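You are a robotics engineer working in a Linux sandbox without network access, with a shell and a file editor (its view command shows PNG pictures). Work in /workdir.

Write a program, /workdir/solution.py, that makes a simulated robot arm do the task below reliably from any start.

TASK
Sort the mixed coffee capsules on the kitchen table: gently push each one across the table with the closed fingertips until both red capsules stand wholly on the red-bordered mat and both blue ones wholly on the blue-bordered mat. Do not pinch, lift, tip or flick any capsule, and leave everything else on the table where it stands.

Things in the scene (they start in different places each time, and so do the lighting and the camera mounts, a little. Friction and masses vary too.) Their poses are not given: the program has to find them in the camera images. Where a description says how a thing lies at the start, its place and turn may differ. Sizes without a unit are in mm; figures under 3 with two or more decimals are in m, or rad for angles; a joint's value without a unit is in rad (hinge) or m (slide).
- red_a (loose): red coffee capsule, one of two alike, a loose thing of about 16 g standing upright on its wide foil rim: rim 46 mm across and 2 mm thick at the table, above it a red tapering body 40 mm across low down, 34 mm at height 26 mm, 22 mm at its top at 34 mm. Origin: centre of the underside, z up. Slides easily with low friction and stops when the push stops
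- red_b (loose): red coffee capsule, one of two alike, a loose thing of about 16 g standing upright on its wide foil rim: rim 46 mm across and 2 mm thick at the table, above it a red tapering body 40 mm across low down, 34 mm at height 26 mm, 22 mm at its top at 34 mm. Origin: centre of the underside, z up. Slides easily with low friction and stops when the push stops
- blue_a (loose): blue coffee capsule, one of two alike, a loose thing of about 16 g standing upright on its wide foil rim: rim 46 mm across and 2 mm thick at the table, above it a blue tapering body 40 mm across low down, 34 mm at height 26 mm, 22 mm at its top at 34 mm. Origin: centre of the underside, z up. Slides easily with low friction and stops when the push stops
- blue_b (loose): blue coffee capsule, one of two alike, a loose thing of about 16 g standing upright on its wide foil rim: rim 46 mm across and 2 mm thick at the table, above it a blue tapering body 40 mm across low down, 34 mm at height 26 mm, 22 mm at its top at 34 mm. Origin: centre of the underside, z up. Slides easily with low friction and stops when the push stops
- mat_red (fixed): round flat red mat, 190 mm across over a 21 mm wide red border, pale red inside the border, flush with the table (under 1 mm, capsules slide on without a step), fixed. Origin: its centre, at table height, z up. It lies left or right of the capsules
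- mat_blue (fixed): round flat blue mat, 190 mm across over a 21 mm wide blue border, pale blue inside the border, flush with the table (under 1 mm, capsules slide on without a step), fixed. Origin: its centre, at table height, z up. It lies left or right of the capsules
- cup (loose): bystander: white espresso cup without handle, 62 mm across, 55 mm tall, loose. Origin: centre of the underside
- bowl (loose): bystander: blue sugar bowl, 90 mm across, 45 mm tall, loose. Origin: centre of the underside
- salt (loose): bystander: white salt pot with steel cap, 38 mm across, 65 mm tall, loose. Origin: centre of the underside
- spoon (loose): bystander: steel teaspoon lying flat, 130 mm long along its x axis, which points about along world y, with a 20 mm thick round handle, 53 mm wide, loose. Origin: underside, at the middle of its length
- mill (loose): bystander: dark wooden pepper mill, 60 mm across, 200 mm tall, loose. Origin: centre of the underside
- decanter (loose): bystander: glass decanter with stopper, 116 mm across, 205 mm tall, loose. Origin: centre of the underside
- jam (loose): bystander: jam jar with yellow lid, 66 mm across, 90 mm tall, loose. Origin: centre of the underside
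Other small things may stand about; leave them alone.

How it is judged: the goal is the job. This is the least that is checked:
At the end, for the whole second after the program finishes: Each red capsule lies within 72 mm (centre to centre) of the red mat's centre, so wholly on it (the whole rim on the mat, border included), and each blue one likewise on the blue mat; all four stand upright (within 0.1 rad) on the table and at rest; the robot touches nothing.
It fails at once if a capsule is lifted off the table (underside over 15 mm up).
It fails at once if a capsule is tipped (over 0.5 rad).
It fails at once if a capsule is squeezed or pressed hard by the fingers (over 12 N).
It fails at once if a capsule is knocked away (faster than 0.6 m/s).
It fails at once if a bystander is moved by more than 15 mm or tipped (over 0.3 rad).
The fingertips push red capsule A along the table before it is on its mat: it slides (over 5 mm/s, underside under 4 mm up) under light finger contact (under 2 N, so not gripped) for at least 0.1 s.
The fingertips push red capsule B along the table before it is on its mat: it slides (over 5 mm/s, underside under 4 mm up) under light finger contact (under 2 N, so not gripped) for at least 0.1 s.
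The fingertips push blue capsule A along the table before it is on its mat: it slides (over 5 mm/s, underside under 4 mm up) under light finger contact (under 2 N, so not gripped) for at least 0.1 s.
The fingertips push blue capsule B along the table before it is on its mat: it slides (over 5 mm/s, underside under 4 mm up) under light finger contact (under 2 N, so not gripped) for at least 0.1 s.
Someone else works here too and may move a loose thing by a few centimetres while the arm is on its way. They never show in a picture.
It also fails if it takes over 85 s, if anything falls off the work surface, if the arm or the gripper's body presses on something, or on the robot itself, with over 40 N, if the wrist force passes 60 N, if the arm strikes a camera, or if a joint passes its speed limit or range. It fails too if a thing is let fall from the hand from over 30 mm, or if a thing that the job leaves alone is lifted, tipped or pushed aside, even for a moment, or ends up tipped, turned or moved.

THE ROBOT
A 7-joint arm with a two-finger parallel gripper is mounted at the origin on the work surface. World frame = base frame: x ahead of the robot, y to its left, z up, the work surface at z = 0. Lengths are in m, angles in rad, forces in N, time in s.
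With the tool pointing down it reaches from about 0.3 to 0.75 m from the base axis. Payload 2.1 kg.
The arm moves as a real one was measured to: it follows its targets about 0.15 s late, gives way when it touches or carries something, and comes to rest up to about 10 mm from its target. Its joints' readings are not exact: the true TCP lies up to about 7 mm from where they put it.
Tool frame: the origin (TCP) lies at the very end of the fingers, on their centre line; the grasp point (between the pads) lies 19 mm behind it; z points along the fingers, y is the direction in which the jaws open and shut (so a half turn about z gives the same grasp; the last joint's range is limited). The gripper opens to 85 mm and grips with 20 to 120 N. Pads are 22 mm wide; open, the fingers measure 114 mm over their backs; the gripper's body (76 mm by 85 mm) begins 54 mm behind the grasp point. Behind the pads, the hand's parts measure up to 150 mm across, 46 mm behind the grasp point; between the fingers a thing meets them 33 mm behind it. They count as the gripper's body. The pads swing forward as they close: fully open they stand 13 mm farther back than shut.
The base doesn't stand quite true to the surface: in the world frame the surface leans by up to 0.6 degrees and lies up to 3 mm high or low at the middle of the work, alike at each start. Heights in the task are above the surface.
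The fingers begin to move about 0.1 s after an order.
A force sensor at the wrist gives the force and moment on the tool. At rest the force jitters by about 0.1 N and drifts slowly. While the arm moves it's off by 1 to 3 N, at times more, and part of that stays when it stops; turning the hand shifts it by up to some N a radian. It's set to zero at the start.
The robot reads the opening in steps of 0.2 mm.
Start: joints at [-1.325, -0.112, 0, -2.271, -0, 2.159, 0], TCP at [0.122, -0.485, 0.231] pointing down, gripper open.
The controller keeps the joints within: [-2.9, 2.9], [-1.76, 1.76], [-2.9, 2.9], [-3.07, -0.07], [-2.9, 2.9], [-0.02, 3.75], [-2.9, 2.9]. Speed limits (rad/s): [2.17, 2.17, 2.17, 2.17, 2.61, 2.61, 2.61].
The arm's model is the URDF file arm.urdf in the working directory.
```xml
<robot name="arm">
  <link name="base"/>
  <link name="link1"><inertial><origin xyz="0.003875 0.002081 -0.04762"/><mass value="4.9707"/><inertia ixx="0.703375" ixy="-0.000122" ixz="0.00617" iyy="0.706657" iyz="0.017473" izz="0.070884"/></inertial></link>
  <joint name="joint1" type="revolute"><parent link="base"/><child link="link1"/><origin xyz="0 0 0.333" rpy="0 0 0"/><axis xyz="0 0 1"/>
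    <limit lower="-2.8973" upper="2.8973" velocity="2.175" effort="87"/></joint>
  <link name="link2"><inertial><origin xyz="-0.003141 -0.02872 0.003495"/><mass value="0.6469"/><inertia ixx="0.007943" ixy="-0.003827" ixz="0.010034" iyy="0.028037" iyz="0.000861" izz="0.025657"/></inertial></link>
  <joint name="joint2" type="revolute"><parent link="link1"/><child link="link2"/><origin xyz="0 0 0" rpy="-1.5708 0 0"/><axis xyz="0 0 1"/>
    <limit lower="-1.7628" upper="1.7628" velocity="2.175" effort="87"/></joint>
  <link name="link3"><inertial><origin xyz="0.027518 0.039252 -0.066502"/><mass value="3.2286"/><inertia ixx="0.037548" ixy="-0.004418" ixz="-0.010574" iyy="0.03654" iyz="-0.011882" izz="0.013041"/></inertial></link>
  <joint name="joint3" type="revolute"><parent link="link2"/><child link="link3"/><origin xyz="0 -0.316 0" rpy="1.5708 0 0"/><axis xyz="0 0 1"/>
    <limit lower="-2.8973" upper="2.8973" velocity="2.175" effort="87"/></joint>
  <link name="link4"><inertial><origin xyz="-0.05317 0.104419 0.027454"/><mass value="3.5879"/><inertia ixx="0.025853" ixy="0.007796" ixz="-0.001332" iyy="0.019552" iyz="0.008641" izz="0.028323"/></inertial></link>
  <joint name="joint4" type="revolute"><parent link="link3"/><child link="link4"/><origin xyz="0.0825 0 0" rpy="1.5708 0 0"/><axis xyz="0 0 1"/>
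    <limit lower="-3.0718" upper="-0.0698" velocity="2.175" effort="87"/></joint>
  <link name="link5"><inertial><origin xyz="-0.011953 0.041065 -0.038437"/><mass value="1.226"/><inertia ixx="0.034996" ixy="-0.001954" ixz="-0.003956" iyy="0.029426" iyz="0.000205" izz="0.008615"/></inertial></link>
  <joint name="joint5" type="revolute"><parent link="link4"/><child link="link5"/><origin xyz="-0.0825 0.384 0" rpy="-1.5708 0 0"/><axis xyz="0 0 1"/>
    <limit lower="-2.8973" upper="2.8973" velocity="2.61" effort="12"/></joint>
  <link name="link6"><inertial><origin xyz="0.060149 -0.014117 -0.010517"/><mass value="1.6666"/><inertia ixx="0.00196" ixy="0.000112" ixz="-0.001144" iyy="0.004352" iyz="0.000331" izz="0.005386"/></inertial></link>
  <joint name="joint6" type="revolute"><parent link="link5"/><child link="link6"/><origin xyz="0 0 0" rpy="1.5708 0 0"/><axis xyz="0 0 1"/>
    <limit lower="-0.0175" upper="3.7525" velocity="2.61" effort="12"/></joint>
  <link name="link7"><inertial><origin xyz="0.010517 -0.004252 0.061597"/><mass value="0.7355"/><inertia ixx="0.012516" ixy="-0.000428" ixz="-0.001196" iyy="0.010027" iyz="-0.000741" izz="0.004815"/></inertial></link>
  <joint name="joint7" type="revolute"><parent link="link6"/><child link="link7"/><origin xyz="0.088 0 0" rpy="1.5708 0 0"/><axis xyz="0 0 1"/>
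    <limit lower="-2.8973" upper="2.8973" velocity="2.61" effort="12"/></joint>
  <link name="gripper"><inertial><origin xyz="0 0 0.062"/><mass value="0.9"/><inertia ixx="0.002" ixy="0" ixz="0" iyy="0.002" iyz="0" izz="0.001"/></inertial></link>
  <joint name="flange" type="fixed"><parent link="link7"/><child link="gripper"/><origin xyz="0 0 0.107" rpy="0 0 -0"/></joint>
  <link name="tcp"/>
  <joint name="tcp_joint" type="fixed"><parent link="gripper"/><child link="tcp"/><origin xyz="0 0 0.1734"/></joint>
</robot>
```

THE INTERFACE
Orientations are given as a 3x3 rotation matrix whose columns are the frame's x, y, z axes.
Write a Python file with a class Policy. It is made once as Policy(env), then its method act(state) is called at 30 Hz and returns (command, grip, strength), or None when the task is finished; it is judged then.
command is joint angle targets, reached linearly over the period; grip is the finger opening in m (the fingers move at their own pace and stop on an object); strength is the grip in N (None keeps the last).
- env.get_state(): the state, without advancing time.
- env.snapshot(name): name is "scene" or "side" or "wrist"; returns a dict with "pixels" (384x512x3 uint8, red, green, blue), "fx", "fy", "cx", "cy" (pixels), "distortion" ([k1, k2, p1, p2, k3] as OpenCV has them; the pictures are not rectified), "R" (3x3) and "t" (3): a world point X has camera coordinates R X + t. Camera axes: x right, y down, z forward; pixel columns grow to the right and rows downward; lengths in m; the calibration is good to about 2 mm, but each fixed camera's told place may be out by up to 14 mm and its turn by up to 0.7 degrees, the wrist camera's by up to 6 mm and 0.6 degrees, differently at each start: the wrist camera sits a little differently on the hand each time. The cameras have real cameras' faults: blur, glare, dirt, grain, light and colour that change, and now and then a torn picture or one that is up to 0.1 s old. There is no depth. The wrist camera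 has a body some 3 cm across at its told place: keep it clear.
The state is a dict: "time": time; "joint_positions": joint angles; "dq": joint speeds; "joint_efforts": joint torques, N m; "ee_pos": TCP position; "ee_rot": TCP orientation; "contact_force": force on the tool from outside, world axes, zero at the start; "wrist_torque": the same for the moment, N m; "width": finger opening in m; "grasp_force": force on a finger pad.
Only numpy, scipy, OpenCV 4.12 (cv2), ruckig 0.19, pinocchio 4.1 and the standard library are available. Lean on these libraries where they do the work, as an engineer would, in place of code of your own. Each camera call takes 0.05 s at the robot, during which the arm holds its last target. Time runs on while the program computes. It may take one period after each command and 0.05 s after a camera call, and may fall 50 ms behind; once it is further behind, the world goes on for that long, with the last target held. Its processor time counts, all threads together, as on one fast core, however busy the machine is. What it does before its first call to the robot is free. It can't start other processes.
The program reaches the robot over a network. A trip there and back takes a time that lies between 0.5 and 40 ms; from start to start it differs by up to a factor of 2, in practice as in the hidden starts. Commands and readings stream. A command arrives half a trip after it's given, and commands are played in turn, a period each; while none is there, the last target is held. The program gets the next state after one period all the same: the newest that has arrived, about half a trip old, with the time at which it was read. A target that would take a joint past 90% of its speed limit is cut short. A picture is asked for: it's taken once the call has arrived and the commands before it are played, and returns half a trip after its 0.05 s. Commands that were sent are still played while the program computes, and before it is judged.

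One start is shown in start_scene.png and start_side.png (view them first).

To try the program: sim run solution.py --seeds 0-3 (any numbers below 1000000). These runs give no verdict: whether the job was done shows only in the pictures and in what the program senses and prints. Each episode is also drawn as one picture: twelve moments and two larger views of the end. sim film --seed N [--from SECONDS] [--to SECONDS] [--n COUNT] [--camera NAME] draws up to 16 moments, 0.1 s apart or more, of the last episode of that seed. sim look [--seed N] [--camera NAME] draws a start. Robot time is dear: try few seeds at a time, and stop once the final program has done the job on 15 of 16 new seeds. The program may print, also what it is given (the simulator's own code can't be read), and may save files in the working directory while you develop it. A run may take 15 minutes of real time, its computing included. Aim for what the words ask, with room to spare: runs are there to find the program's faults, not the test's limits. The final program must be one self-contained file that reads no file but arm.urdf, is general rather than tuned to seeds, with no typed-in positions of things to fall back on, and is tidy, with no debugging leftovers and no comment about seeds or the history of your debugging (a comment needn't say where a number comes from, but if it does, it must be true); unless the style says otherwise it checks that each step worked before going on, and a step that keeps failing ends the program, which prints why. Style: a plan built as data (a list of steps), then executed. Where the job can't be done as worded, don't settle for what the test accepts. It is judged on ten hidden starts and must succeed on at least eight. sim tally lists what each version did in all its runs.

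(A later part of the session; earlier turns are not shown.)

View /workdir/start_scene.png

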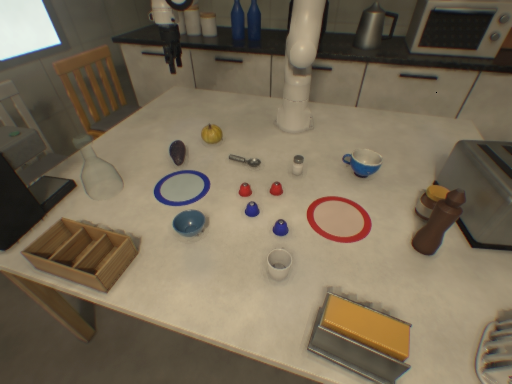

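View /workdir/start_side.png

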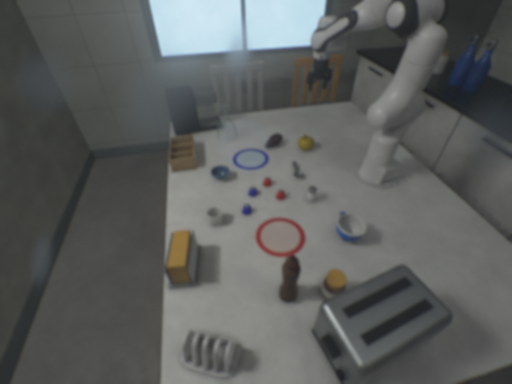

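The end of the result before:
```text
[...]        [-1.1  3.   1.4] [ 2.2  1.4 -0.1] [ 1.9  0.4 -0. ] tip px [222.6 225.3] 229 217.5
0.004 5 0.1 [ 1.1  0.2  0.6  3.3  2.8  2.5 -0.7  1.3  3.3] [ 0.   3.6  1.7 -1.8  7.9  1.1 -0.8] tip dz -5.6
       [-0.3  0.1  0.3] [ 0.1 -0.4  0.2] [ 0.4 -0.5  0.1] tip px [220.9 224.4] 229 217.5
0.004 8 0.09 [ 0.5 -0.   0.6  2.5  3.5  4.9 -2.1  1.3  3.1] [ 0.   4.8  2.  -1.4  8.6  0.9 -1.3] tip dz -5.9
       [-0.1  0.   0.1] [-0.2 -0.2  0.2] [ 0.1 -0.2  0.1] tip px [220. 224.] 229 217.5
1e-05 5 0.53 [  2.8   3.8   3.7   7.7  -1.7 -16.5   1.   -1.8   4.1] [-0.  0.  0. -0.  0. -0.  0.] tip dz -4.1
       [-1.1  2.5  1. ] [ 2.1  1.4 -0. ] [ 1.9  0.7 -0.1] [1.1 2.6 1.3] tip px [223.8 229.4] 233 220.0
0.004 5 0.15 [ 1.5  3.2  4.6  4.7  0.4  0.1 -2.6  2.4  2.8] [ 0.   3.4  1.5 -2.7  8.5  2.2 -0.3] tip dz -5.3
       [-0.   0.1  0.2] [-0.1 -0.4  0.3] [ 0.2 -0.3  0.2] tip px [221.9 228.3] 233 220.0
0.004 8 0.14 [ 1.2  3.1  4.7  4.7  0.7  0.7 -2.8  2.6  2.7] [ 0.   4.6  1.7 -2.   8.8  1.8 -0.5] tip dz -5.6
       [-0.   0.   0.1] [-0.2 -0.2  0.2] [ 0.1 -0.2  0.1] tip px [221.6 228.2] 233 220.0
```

```bash
cd /workdir; cat > p1_head.py <<'E'
"""Sort coffee capsules onto their mats by pushing them with the closed fingertips.

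The wrist camera surveys the table from five sides. The two mats serve as a
calibration target for the camera mount, the joint readings and the table plane.
The job is then planned as a list of straight pushes. Each push is checked
against a fresh picture before the hand goes down, is steered by the camera and
is checked again when it ends; if anything differs, the rest is planned anew.

Positions on the table are (x, y) in the world frame; heights are above the table.
"""
from dataclasses import dataclass

import cv2
import numpy as np
import pinocchio as pin
from ruckig import InputParameter, Ruckig, Trajectory
from scipy.optimize import least_squares

cv2.setNumThreads(1)

DT = 1 / 30
COLOURS = ("red", "blue")

# Things
MAT_RADIUS, MAT_BORDER = 0.095, 0.021
CAPSULE_RADIUS, CAPSULE_HEIGHT = 0.023, 0.034
CAPSULE_PROFILE = ((0.0, 0.023), (0.002, 0.023), (0.002, 0.020), (0.026, 0.017), (0.034, 0.011))
ROUND_BYSTANDERS = {  # name: radius, height, radius and height of the rim that shows best
    "bowl": (0.045, 0.045, 0.044, 0.044),
    "cup": (0.031, 0.055, 0.029, 0.054),
    "spoon": (0.027, 0.020, 0.025, 0.014),
    "salt": (0.019, 0.065, 0.018, 0.063),
}
SPOON_HANDLE = (0.035, 0.103, 0.010)  # from and to (measured from the spoon's head), half width

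# The part of the table within reach, and the views that cover it: TCP, point aimed at, yaw
AREA_CENTRE, AREA_HALF = np.array([0.55, 0.0]), np.array([0.29, 0.42])
SURVEY_VIEWS = (
    ((0.46, -0.20, 0.30), (0.53, -0.13), -1.3),
    ((0.43, -0.06, 0.33), (0.47, -0.02), 0.0),
    ((0.65, -0.08, 0.32), (0.61, -0.03), 0.0),
    ((0.62, 0.11, 0.33), (0.57, 0.04), 0.3),
    ((0.48, 0.19, 0.30), (0.52, 0.12), 1.4),
)

# Half of the closed hand's outline as the wrist camera sees it: tool (y, z) on the plane x = -0.011
HAND_OUTLINE = ((0.008, -0.003), (0.009, -0.013), (0.015, -0.013), (0.017, -0.039), (0.033, -0.039),
                (0.068, -0.082), (0.068, -0.110))


class Failure(Exception):
    """A step did not do what it was meant to."""


def unit(angle):
    return np.stack([np.cos(angle), np.sin(angle)], -1)


def left_of(direction):
    return np.stack([-direction[..., 1], direction[..., 0]], -1)


def length(vector):
    return np.linalg.norm(vector, axis=-1)


# ---------------------------------------------------------------- geometry

class Rig:
    """The arm's kinematics with the corrections that the survey finds."""

    def __init__(self):
        self.model = pin.buildModelFromUrdf("arm.urdf")
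        self.data = self.model.createData()
        self.tcp = self.model.getFrameId("tcp")
        self.mount = np.zeros(6)          # shift and turn of the wrist camera, in its own frame
        self.plane = np.zeros(3)          # the table's two slopes and its height
        self.joint_offsets = np.zeros(7)

    def told_pose(self, q):
        pin.framesForwardKinematics(self.model, self.data, q)
        return self.data.oMf[self.tcp].homogeneous

    def pose(self, q):
        """The TCP's pose, with z counted from the table, for the joint readings q."""
        shear = np.eye(4)
        shear[2, :2] = -self.plane[:2]
        shear[2, 3] = self.plane[:2] @ AREA_CENTRE - self.plane[2]
        return shear @ self.told_pose(q + self.joint_offsets)

    def jacobian(self, q, frame):
        return pin.computeFrameJacobian(self.model, self.data, q, frame, pin.LOCAL_WORLD_ALIGNED)

    def solve(self, position, rotation, q):
        """Joint readings for a TCP pose, near q and with the elbow joint 3 left as it is."""
        q, free = q.copy(), [0, 1, 3, 4, 5, 6]
        for _ in range(60):
            turn = rotation @ self.told_pose(q + self.joint_offsets)[:3, :3].T
            error = np.r_[position - self.pose(q)[:3, 3], pin.log3(turn)]
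            if np.abs(error).max() < 1e-6:
                break
            q[free] += np.clip(np.linalg.solve(self.jacobian(q, self.tcp)[:, free], error), -0.2, 0.2)
        else:
            raise Failure(f"the hand cannot reach {np.round(position, 3)}")
        if np.any(q < self.model.lowerPositionLimit + 0.08) or np.any(q > self.model.upperPositionLimit - 0.08):
            raise Failure(f"a joint would near its limit at {np.round(position, 3)}")
        return q


def hand_rotation(yaw, axis=(0.0, 0.0, -1.0)):
    z = np.divide(axis, length(axis))
    x = np.r_[unit(yaw), 0.0]
    x -= z * (x @ z)
    x /= length(x)
    return np.c_[x, np.cross(z, x), z]


class Grid:
    """A raster on the table: columns run along x, rows along y."""

    def __init__(self, centre, half, step):
        cells = np.round(np.broadcast_to(half, 2) / step).astype(int)
        self.step, self.origin = step, centre - cells * step
        self.size = tuple(int(n) for n in 2 * cells + 1)
        self.points = self.origin + step * np.dstack(np.meshgrid(*map(np.arange, self.size)))

    def within(self, centre, radius):
        offset = self.points - centre
        return offset[..., 0] ** 2 + offset[..., 1] ** 2 <= radius ** 2

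    def cells(self, xy):
        return (xy - self.origin) / self.step

    def peak(self, score):
        """The place of the highest score, refined between cells, and that score."""
        row, col = np.unravel_index(np.argmax(score), score.shape)
        place = self.points[row, col].copy()
        for axis, line in enumerate((score[row, max(col - 1, 0):col + 2], score[max(row - 1, 0):row + 2, col])):
            if len(line) == 3 and np.isfinite(line).all() and line[0] + line[2] < 2 * line[1]:
                place[axis] += self.step * (line[0] - line[2]) / (2 * (line[0] + line[2] - 2 * line[1]))
        return place, score[row, col]

    def kernel_offsets(self, radius):
        span = np.arange(-int(radius / self.step) - 1, int(radius / self.step) + 2) * self.step
        return np.dstack(np.meshgrid(span, span))

    def ring_mean(self, image, inner, outer):
        distance = length(self.kernel_offsets(outer))
        ring = (distance >= inner) & (distance <= outer)
        return correlate(image, ring / ring.sum())


def correlate(image, kernel):
    return cv2.filter2D(image.astype(np.float32), -1, kernel.astype(np.float32), borderType=cv2.BORDER_CONSTANT)


def sample(image, pixels):
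    return cv2.remap(image, pixels.astype(np.float32), None, cv2.INTER_LINEAR)


def fill_hull(image, pixels, value):
    cv2.fillConvexPoly(image, cv2.convexHull(np.round(pixels * 16).astype(np.int32)), value, shift=4)


# ---------------------------------------------------------------- perception

class View:
    """One wrist picture, undistorted and white-balanced, and the camera that took it."""

    def __init__(self, shot, q, rig):
        self.rig, self.q = rig, q
        self.K = np.array([[shot["fx"], 0, shot["cx"]], [0, shot["fy"], shot["cy"]], [0, 0, 1]])
        self.told_mount = np.c_[shot["R"], shot["t"]] @ rig.told_pose(q)
        rgb = cv2.undistort(np.ascontiguousarray(shot["pixels"]), self.K, np.asarray(shot["distortion"], float))
        white = np.maximum(np.median(rgb[20:230:6, ::6].reshape(-1, 3), axis=0), 1.0)
        self.rgb = cv2.GaussianBlur(cv2.transform(rgb.astype(np.float32), np.diag(1 / white)), (0, 0), 0.7)
        r, g, b = cv2.split(self.rgb)
        light = (r + g + b) / 3 + 0.15
        self.tint = {"red": (r - g - np.abs(g - b)) / light, "blue": (b - 2 * g + np.minimum(r, g)) / light}
        self.set_camera()
        self.mask_hand(2)

    def set_camera(self):
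        turn = cv2.Rodrigues(self.rig.mount[3:])[0]
        self.from_tool = self.K @ (turn @ self.told_mount + np.c_[np.zeros((3, 3)), self.rig.mount[:3]])
        self.hand = self.rig.pose(self.q)
        self.P = self.from_tool @ np.linalg.inv(self.hand)
        self.eye = -np.linalg.solve(self.P[:, :3], self.P[:, 3])

    def mask_hand(self, margin):
        outline = np.array([(-0.011, side * y, z, 1.0) for side in (1, -1) for y, z in HAND_OUTLINE[::side]])
        pixels = outline @ self.from_tool.T
        hand = np.zeros(self.rgb.shape[:2], np.uint8)
        cv2.fillPoly(hand, [np.round(pixels[:, :2] / pixels[:, 2:]).astype(np.int32)], 1)
        hand[[0, -1]], hand[:, [0, -1]] = 1, 1
        self.valid = 1 - cv2.dilate(hand, np.ones((2 * margin + 1,) * 2)).astype(np.float32)

    def homography(self, height):
        return np.c_[self.P[:, :2], self.P[:, 2] * height + self.P[:, 3]]

    def project(self, xy, height):
        return self._apply(self.homography(height), xy)

    def on_table(self, pixels):
        return self._apply(np.linalg.inv(self.homography(0.0)), pixels)

    @staticmethod
    def _apply(homography, points):
        mapped = points @ homography[:, :2].T + homography[:, 2]
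        return mapped[..., :2] / mapped[..., 2:]

    def warp(self, image, grid, height):
        """The image as it falls on a level plane at the given height."""
        to_table = np.array([[grid.step, 0, grid.origin[0]], [0, grid.step, grid.origin[1]], [0, 0, 1]])
        return cv2.warpPerspective(image, self.homography(height) @ to_table, grid.size,
                                   flags=cv2.INTER_LINEAR | cv2.WARP_INVERSE_MAP)

    def edges(self, grid, height, faint=0.008):
        """Edge directions on a level plane as doubled-angle vectors, and where they are known.

        A vector's length nears 1 once the contrast per cell is well over `faint`."""
        log = np.log(self.warp(self.rgb, grid, height) + 0.1)
        gx, gy = (cv2.Sobel(log, -1, *order, scale=1 / 8) for order in ((1, 0), (0, 1)))
        xx, yy, xy = (cv2.transform(a * b, np.full((1, 3), 1 / 3)) for a, b in ((gx, gx), (gy, gy), (gx, gy)))
        known = cv2.erode(self.warp(self.valid, grid, height), None)
        return np.dstack([xx - yy, 2 * xy]) * (known / (xx + yy + faint ** 2))[..., None], known


def merged_tint(views, colour, grid, height):
    total = sum(view.warp(view.tint[colour] * view.valid, grid, height) for view in views)
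    return total / (sum(view.warp(view.valid, grid, height) for view in views) + 0.3)


def merged_edges(views, grid, height, faint=0.008):
    """Mean edge vectors and the number of views: only edges at this height line up."""
    fields, known = zip(*(view.edges(grid, height, faint) for view in views))
    count = sum(known)
    return sum(fields) / np.maximum(count, min(len(views), 2))[..., None], count


def find_mat(views, colour):
    grid = Grid(AREA_CENTRE, AREA_HALF, 0.003)
    tint = merged_tint(views, colour, grid, 0.0)
    return grid.peak(grid.ring_mean(tint, MAT_RADIUS - MAT_BORDER, MAT_RADIUS)
                     - grid.ring_mean(tint, MAT_RADIUS + 0.005, MAT_RADIUS + 0.025))[0]


def border_pixels(view, colour, centre):
    """Pixels on the middle line of a mat's border."""
    rays, radii = unit(np.arange(0, 2 * np.pi, 0.07)), np.arange(0.058, 0.112, 0.0005)
    pixels = view.project(centre + rays[:, None] * radii[:, None], 0.0)
    seen = sample(view.valid, pixels).min(axis=1) > 0.99
    points = []
    for ray, profile in zip(rays[seen], sample(view.tint[colour], pixels)[seen]):
        top, ends = profile.argmax(), np.array([profile[:6].mean(), profile[-6:].mean()])
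        if profile[top] - ends.max() < 0.12 or not 8 < top < len(profile) - 8:
            continue
        half = (profile[top] + ends) / 2
        i = np.nonzero(profile[:top] < half[0])[0][-1]
        j = np.nonzero(profile[top:] < half[1])[0][0] + top
        inner = np.interp(half[0], profile[[i, i + 1]], radii[[i, i + 1]])
        outer = np.interp(half[1], profile[[j, j - 1]], radii[[j, j - 1]])
        if abs(outer - inner - MAT_BORDER) < 0.004:
            points.append(centre + ray * (inner + outer) / 2)
    return view.project(np.reshape(points, (-1, 2)), 0.0)


def calibrate(rig, views):
    """Adjust the rig until all views agree on the two mats; returns the mats' centres."""
    for view in views:
        view.mask_hand(14)
    centres = np.array([find_mat(views, colour) for colour in COLOURS])
    sightings = [(view, i, border_pixels(view, colour, centres[i]))
                 for view in views for i, colour in enumerate(COLOURS)]
    for i, colour in enumerate(COLOURS):
        if sum(len(pixels) > 20 for _, mat, pixels in sightings if mat == i) < 2:
            raise Failure(f"the {colour} mat was not found")
    spread = np.r_[[0.003] * 3, [0.006] * 3, 0.007, 0.007, 0.004, [0.004] * 7]

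    def residuals(x):
        rig.mount, rig.plane, rig.joint_offsets = x[:6], x[6:9], x[9:16]
        for view in views:
            view.set_camera()
        misses = [length(view.on_table(pixels) - x[16:].reshape(2, 2)[mat]) - (MAT_RADIUS - MAT_BORDER / 2)
                  for view, mat, pixels in sightings]
        return np.r_[x[:16] / spread, np.concatenate(misses) / 0.001]

    fit = least_squares(residuals, np.r_[np.zeros(16), centres.ravel()], loss="soft_l1", x_scale=0.003, max_nfev=20)
    if np.median(np.abs(residuals(fit.x)[16:])) > 0.7:
        raise Failure("the survey's pictures do not agree on the mats")
    for view in views:
        view.mask_hand(2)
    return dict(zip(COLOURS, fit.x[16:].reshape(2, 2)))


@dataclass(eq=False)
class Capsule:
    colour: str
    xy: np.ndarray


@dataclass(eq=False)
class Bystander:
    name: str
    xy: np.ndarray
    handle: float = None    # direction of the spoon's handle

    def discs(self):
        """Upright cylinders (x, y, radius, height) that hold the thing."""
        radius, height = ROUND_BYSTANDERS[self.name][:2]
        discs = [(*self.xy, radius, height)]
        if self.handle is not None:
            start, end, half = SPOON_HANDLE
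            discs += [(*(self.xy + s * unit(self.handle)), half + 0.002, height)
                      for s in np.linspace(start, end - half / 2, 7)]
        return np.array(discs)


def draw_capsule(view, xy, grid, height):
    """Masks of a capsule's coloured body and of its bare top, as seen on a level plane."""
    def circle(z, radius):
        points = xy + radius * unit(np.arange(32) * np.pi / 16)
        return grid.cells(view.eye[:2] + (points - view.eye[:2]) * (view.eye[2] - height) / (view.eye[2] - z))

    circles = [circle(*level) for level in CAPSULE_PROFILE]
    body, top = np.zeros((2, *grid.size[::-1]), np.float32)
    for lower, upper in zip(circles, circles[1:]):
        fill_hull(body, np.r_[lower, upper], 1)
    fill_hull(top, circles[-1], 1)
    return body - top, top


def locate_capsule(view, colour, guess, search, mat, twin=None):
    """Match a capsule's picture within `search` of `guess`.

    Returns its place, the share of it that is in view and how well it matches (at best 1).
    The mat's border and the twin capsule have the same colour and count as background."""
    height, reach = CAPSULE_HEIGHT / 2, 0.04
    step = 0.001 if search < 0.03 else 0.002
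    grid = Grid(guess, search + reach, step)
    tint, valid = view.warp(view.tint[colour], grid, height), view.warp(view.valid, grid, height)
    scale = (view.eye[2] - height) / view.eye[2]
    mat = view.eye[:2] + (mat - view.eye[:2]) * scale
    alike = (grid.within(mat, scale * MAT_RADIUS + 0.002) & ~grid.within(mat, scale * (MAT_RADIUS - MAT_BORDER) - 0.002))
    if twin is not None:
        alike |= cv2.dilate(sum(draw_capsule(view, twin, grid, height)), None, iterations=2) > 0
    plain = (valid > 0.99) & ~alike
    if plain.sum() * step ** 2 < 0.001:
        return guess, 0.0, 0.0
    low = np.percentile(tint[plain], 30)
    high = np.sort(tint[plain & grid.within(guess, search + CAPSULE_RADIUS)])[-int(0.0003 / step ** 2):]
    high = max(high.mean() if len(high) else 0.0, low + 0.2)
    evidence = np.clip(((tint - low) / (high - low) - 0.42) * 4, -1, 1) * valid
    place = guess
    for _ in range(2):
        body, top = draw_capsule(view, place, Grid(place, reach, step), height)
        score = correlate(evidence * ~alike, body) - correlate(evidence * alike, top)
        score = cv2.GaussianBlur(score, (0, 0), 1.0)
        place, _ = grid.peak(np.where(grid.within(guess, search), score, -np.inf))
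    body, top = draw_capsule(view, place, grid, height)
    around = (cv2.dilate(body + top, None, iterations=int(0.004 / step)) - body - top) * ~alike + top
    shown = (body * valid).sum()
    match = min((body * evidence).sum() / (shown + 1), -(around * evidence).sum() / ((around * valid).sum() + 1))
    return place, shown / body.sum(), match


def find_capsules(views, colour, mat):
    grid = Grid(AREA_CENTRE, AREA_HALF, 0.003)
    tint = merged_tint(views, colour, grid, CAPSULE_HEIGHT / 2)
    score = grid.ring_mean(tint, 0.0, 0.018) - grid.ring_mean(tint, 0.028, 0.036)
    score[grid.within(mat, MAT_RADIUS) & ~grid.within(mat, MAT_RADIUS - MAT_BORDER - 0.005)] *= 0.3
    found = []
    for _ in range(6):
        guess, strength = grid.peak(score)
        score[grid.within(guess, 0.04)] = -np.inf
        fits = [locate_capsule(view, colour, guess, 0.012, mat) for view in views]
        places = [place for place, shown, match in fits if shown > 0.6 and match > 0.55]
        if len(places) >= 2:
            place = np.median(places, axis=0)
            if np.sum(length(places - place) < 0.003) >= 2:
                found.append(Capsule(colour, place))
        if len(found) == 2:
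            return found
    raise Failure(f"only {len(found)} of the {colour} capsules were found")


def match_rim(views, name, grid):
    """For each cell, how well a bystander's rim fits there, and the share of it in view."""
    radius, height = ROUND_BYSTANDERS[name][2:]
    field, count = merged_edges(views, grid, height)
    offsets = grid.kernel_offsets(radius + 0.004)
    ring = np.exp(-0.5 * ((length(offsets) - radius) / 0.0012) ** 2)
    normals = unit(2 * np.arctan2(offsets[..., 1], offsets[..., 0])) * (ring / ring.sum())[..., None]
    score = correlate(field[..., 0], normals[..., 0]) + correlate(field[..., 1], normals[..., 1])
    return score, correlate(count > 0.5, ring / ring.sum())


def match_handle(views, head):
    """The direction in which the spoon's handle leaves its head, and how well it fits."""
    start, end, half = SPOON_HANDLE
    grid = Grid(head, end + 0.01, 0.002)
    field, _ = merged_edges(views, grid, half)
    angles = np.arange(0, 2 * np.pi, 0.02)
    along = unit(angles)[:, None]
    axis = head + along * np.linspace(start, end, 20)[:, None]
    sides = np.concatenate([axis + half * left_of(along), axis - half * left_of(along)], axis=1)
    score = -(sample(field, grid.cells(sides)) * unit(2 * angles)[:, None]).sum(axis=2).mean(axis=1)
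    return angles[score.argmax()], score.max()


def find_bystanders(views, capsules):
    """Find the small bystanders by their shapes; two of them are as white as the table."""
    grid = Grid(AREA_CENTRE, AREA_HALF, 0.002)
    taken = [(*capsule.xy, CAPSULE_RADIUS, CAPSULE_HEIGHT) for capsule in capsules]
    found = []
    for name, (radius, *_) in ROUND_BYSTANDERS.items():
        score, _ = match_rim(views, name, grid)
        for x, y, other, _ in taken:
            score[grid.within((x, y), radius + other - 0.008)] = -np.inf
        xy, fit = grid.peak(score)
        DEBUG(name, xy, fit, np.max(score[~grid.within(xy, .03)]))
        if fit < 0.3:
            raise Failure(f"the {name} was not found")
        found.append(Bystander(name, xy, match_handle(views, xy)[0] if name == "spoon" else None))
        taken += list(found[-1].discs())
    return found
E
cat > t3.py <<'E'
import pickle,glob,time
DEBUG=lambda n,xy,a,b:print('   ',n,xy*1e3,round(float(a),2),round(float(b),2))
exec(open('p1_head.py').read())
np.set_printoptions(precision=1,suppress=True,linewidth=200)
rows=[];r2=[]
for f in sorted(glob.glob('data/p_*')):
    sh,log=pickle.load(open(f,'rb')); rig=Rig(); t0=time.process_time()
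    V=[View(s,st['joint_positions'],rig) for n,s,st in sh[1:6]]; t1=time.process_time()
    mats=calibrate(rig,V); t2=time.process_time()
    caps=sum((find_capsules(V,c,mats[c]) for c in COLOURS),[]); t3=time.process_time()
    by=find_bystanders(V,caps); t4=time.process_time(); print('times',np.diff([t0,t1,t2,t3,t4])*1e3, match_handle(V,by[2].xy))
    L=[View(s,st['joint_positions'],rig) for n,s,st in sh[6:]]
    for c in caps:
        o=[locate_capsule(v,c.colour,c.xy,.012,mats[c.colour]) for v in V+L]
        print(c.colour,c.xy*1e3,' | '.join(f'{(p-c.xy)*1e3} {s:.1f} {m:.2f}' for p,s,m in o if s>.3))
    for b in by:
        for v in L:
            g=Grid(b.xy,.11,.002); s,sh_=match_rim([v],b.name,g); s[~g.within(b.xy,.06)]=-np.inf; p,m=g.peak(s)
            if sh_[55,55]>.3: print('  low',b.name,(p-b.xy)*1e3,f'{m:.2f} at old {s[55,55]:.2f} shown {sh_[55,55]:.2f} second {s[~g.within(p,.012)].max():.2f}')
    g=Grid(AREA_CENTRE,AREA_HALF,.003); Z=np.arange(0,.13,.01)
    t0=time.process_time(); FF=[merged_edges(V,g,z,.02) for z in Z]; print(time.process_time()-t0)
    S=np.array([length(cv2.blur(a,(3,3)))*(n>1.5) for a,n in FF]); k=S.argmax(0)
    im=cv2.applyColorMap((k*20).astype(np.uint8),cv2.COLORMAP_JET)*(S.max(0)>.6)[...,None]
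    rgb=(sum(v.warp(v.rgb*v.valid[...,None],g,.02) for v in V)/(sum(v.warp(v.valid,g,.02) for v in V)+1e-3)[...,None]*170).clip(0,255).astype(np.uint8)[...,::-1]
    rgb=cv2.resize(rgb,None,fx=2,fy=2)
    for x,y,r,h in np.vstack([b.discs() for b in by]+[[*c.xy,.023,0] for c in caps]): cv2.circle(rgb,tuple(int(a) for a in g.cells(np.array([x,y]))*2+1),int(r/.0015),(0,255,0))
    rows.append(np.vstack([rgb,cv2.resize(im,None,fx=2,fy=2,interpolation=0)]))
    v=L[0]; im=(v.rgb[...,::-1]**.6*180).clip(0,255).astype(np.uint8).copy(); cv2.drawContours(im,cv2.findContours((v.valid>.5).astype(np.uint8),1,2)[0],-1,(0,255,0)); r2.append(im)
cv2.imwrite('m.png',np.hstack(rows)); cv2.imwrite('m0.png',np.vstack([np.hstack(r2[:3]),np.hstack(r2[2:])]))
E
OMP_NUM_THREADS=1 python t3.py
```

View /workdir/m.png

View /workdir/m0.png

```text
    bowl [ 775.5 -124.2] 0.9 0.36
    cup [767.2 133.5] 0.78 0.54
    spoon [350.  -78.2] 0.84 0.43
    salt [378.5 141.7] 0.71 0.31
times [ 21.6 102.4 120.5 158.6] (np.float64(4.76), np.float64(0.8358407584306422))
red [505.   91.1] [-1.7  0.7] 0.7 0.86 | [ 1.2 -0. ] 1.0 0.58 | [-0.9  0.4] 1.0 0.55 | [ 0.  -1.2] 1.0 0.65 | [ 0.1 -1.2] 1.0 0.51 | [-0.6 -1.4] 1.0 0.50 | [-0.4  0.6] 1.0 0.73 | [ 4.  -2.6] 0.8 0.73
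red [559.6   0.9] [0.  1.2] 1.0 0.58 | [1.2 0.5] 1.0 0.59 | [-0.7  0.6] 1.0 0.52 | [-0.6 -0.5] 1.0 0.62 | [ 0.  -0.6] 1.0 0.61 | [ 6. 10.] 1.0 0.59 | [ 6. 10.] 1.0 0.54
blue [704.2  94.4] [-0.6  0.6] 1.0 0.64 | [0.9 0.3] 1.0 0.72 | [-0.5  0.6] 1.0 0.61 | [ 1.1 -1.6] 0.9 0.65 | [-0.  -1.2] 1.0 0.65
blue [505.3 -51.7] [0.2 1.4] 1.0 0.55 | [1.3 0.7] 1.0 0.54 | [0.1 0.5] 1.0 0.60 | [-0.4 -0.3] 1.0 0.62 | [-0.1 -0.8] 1.0 0.62 | [-0.  -1.7] 1.0 0.63 | [0.2 0.4] 1.0 0.48 | [1.6 0.9] 0.6 0.90
  low spoon [0.5 0.3] 0.86 at old 0.86 shown 1.00 second 0.58
  low salt [  3.4 -48.1] 0.64 at old 0.27 shown 0.37 second 0.46
0.11388935499999997
    bowl [ 806.2 -132.3] 0.67 0.36
    cup [765.4 122.5] 0.79 0.49
    spoon [328.9 -35.8] 0.84 0.48
    salt [389.5 110.5] 0.73 0.47
times [ 18.5 121.1 111.4 145.7] (np.float64(4.7), np.float64(0.8263893090344275))
red [436.6  -1.7] [-0.1  2. ] 1.0 0.55 | [0.4 0.3] 1.0 0.61 | [-1.  1.] 1.0 0.56 | [-0.9 -0.5] 1.0 0.56 | [ 0.1 -0.5] 1.0 0.62 | [-0.9 -0.2] 0.3 0.94 | [0.4 1.6] 1.0 0.48 | [0.4 1.3] 1.0 0.59
red [474.5 -92.1] [0.3 0.5] 1.0 0.61 | [0.3 1.1] 1.0 0.70 | [-0.8  0.7] 1.0 0.51 | [-0.7 -0.5] 1.0 0.62 | [-0.3 -1.2] 0.9 0.76 | [-0.2  1.1] 1.0 0.49 | [0.4 1.1] 1.0 0.71
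blue [566.5 117.1] [-0.7  1.5] 0.6 0.83 | [ 1.8 -0. ] 1.0 0.67 | [0.  0.5] 1.0 0.58 | [ 0.3 -0.6] 1.0 0.59 | [ 0.  -0.6] 1.0 0.64 | [ 1.3 -0.4] 1.0 0.61 | [1.  1.1] 1.0 0.62
blue [ 684.3 -104.8] [0.2 1.1] 1.0 0.71 | [-1.3  0.8] 1.0 0.60 | [-0.1 -0.8] 1.0 0.64 | [ 0.3 -1.1] 1.0 0.72
  low spoon [0.3 0.3] 0.84 at old 0.84 shown 0.98 second 0.41
  low salt [-1.2  0.2] 0.75 at old 0.72 shown 1.00 second 0.57
0.11032117900000005
    bowl [ 732.2 -114.2] 0.95 0.42
    cup [759.1 109.8] 0.78 0.6
    spoon [324.7 -86.1] 0.86 0.38
    salt [373.3 142.3] 0.68 0.41
times [ 17.2 114.9 123.1 149.8] (np.float64(4.54), np.float64(0.8508797201171561))
red [ 539.8 -109.3] [0.5 1.4] 1.0 0.52 | [1.7 0.5] 1.0 0.59 | [0.1 1.1] 1.0 0.64 | [-0.1 -0.5] 1.0 0.67 | [-0.4 -0.9] 0.9 0.74 | [-10.   6.] 1.0 -0.36 | [-9.  7.] 1.0 0.11
red [519.9 -20.1] [0.  1.4] 1.0 0.54 | [1.2 0.4] 1.0 0.55 | [-0.7  0.1] 1.0 0.54 | [-0.6 -0.4] 1.0 0.68 | [-0.  -1.2] 1.0 0.59 | [-0.5 -1.7] 1.0 0.68 | [-0.9  0.8] 1.0 0.54
blue [699.9  62.7] [-0.7  0.6] 1.0 0.70 | [ 1.4 -0.5] 0.9 0.75 | [-0.5  0.8] 1.0 0.60 | [1.3 0. ] 0.8 0.69 | [ 0.  -1.1] 1.0 0.66
blue [565.  55.] [-0.2  0.9] 1.0 0.64 | [1.2 0.4] 1.0 0.60 | [-0.6  0.7] 1.0 0.52 | [-0.7 -0.3] 1.0 0.57 | [ 0.2 -1.5] 1.0 0.56 | [ 0.2 -1.3] 1.0 0.58 | [-0.2  1.1] 1.0 0.69
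  low spoon [10.4  4.4] 0.51 at old 0.37 shown 0.49 second 0.39
0.11209159200000007
    bowl [741.7 142.8] 0.89 0.36
    cup [ 772.3 -159.9] 0.84 0.56
    spoon [ 350.1 -121.7] 0.86 0.45
    salt [378.5  74.2] 0.78 0.48
times [ 16.  101.4 121.6 144.6] (np.float64(4.58), np.float64(0.8380803935297463))
red [471.5  70.1] [-0.   0.8] 0.8 0.83 | [ 1.5 -0.6] 1.0 0.66 | [-0.3  0.1] 1.0 0.58 | [ 0.2 -2.1] 1.0 0.50 | [ 0.9 -1.2] 1.0 0.52 | [ 0.6 -1.3] 1.0 0.54 | [0.2 0.5] 1.0 0.72 | [2.  0.3] 1.0 0.70
red [578.3   1. ] [-0.3  1.5] 1.0 0.63 | [0.8 0.2] 1.0 0.68 | [-0.8 -0.1] 1.0 0.58 | [-1.2 -1.8] 1.0 0.47 | [ 0.3 -1.5] 1.0 0.59 | [-0.1 -1.8] 1.0 0.67 | [-0.9  2.6] 1.0 0.49
blue [661.5  99.3] [0.  0.8] 1.0 0.70 | [2.1 0.6] 1.0 0.63 | [-0.9  0. ] 1.0 0.66 | [-1.1 -0.7] 1.0 0.61 | [ 0.6 -1.6] 1.0 0.69 | [ 1.  -1.2] 0.6 0.81
blue [566.2 111.3] [-0.7  1. ] 0.7 0.82 | [1.1 1. ] 1.0 0.28 | [-0.1  0.6] 1.0 0.61 | [ 0.3 -0.7] 1.0 0.57 | [ 0.2 -0.8] 1.0 0.62 | [ 0.1 -1.1] 1.0 0.60 | [0.8 1.3] 1.0 0.69
  low spoon [4.7 0.8] 0.54 at old 0.47 shown 0.57 second 0.41
  low salt [-1.2 -0.5] 0.79 at old 0.78 shown 1.00 second 0.50
0.11816830199999995
    bowl [ 721.6 -274.9] 0.87 0.36
    cup [766.7 104. ] 0.83 0.43
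    spoon [363.6 -41.9] 0.83 0.49
    salt [377.9 143.5] 0.73 0.5
times [ 16.5 104.2 122.  156.3] (np.float64(4.62), np.float64(0.8094472290042475))
red [ 690.  -154.4] [0.6 2.6] 1.0 0.67 | [0.1 1.9] 1.0 0.52 | [0.2 0.3] 1.0 0.64 | [-0.4 -0.3] 0.9 0.82 | [2.4 3.1] 0.8 0.69
red [625.1 -22. ] [-0.   1.1] 1.0 0.61 | [ 1.  -0.7] 0.8 0.75 | [-0.7  0.6] 1.0 0.68 | [-0.8 -1.1] 1.0 0.54 | [-0.  -0.7] 1.0 0.63 | [ 0.7 -1.4] 1.0 0.68 | [0.4 0.6] 1.0 0.76
blue [ 604.5 -139.1] [0.1 0.7] 1.0 0.68 | [ 1. -0.] 1.0 0.71 | [-0.6  0.9] 1.0 0.60 | [ 0.  -1.4] 1.0 0.65 | [-1.1 -1.7] 0.7 0.78 | [ 0.2 -0.3] 1.0 0.65 | [0.9 1.7] 0.5 0.77
blue [509.2  34.6] [-0.2  0.4] 1.0 0.60 | [ 0.1 -0.2] 1.0 0.67 | [-0.5  0.2] 1.0 0.61 | [-0.4 -0.8] 1.0 0.53 | [ 0.2 -0.9] 1.0 0.58 | [-0.6 -1.2] 1.0 0.61 | [-0.4  0.6] 1.0 0.62 | [ 1.1 -0.8] 0.6 0.91
  low spoon [-1.1  0.1] 0.85 at old 0.85 shown 1.00 second 0.54
  low salt [ -0.9 -53.4] 0.49 at old 0.12 shown 0.34 second 0.30
0.11345775400000013
```

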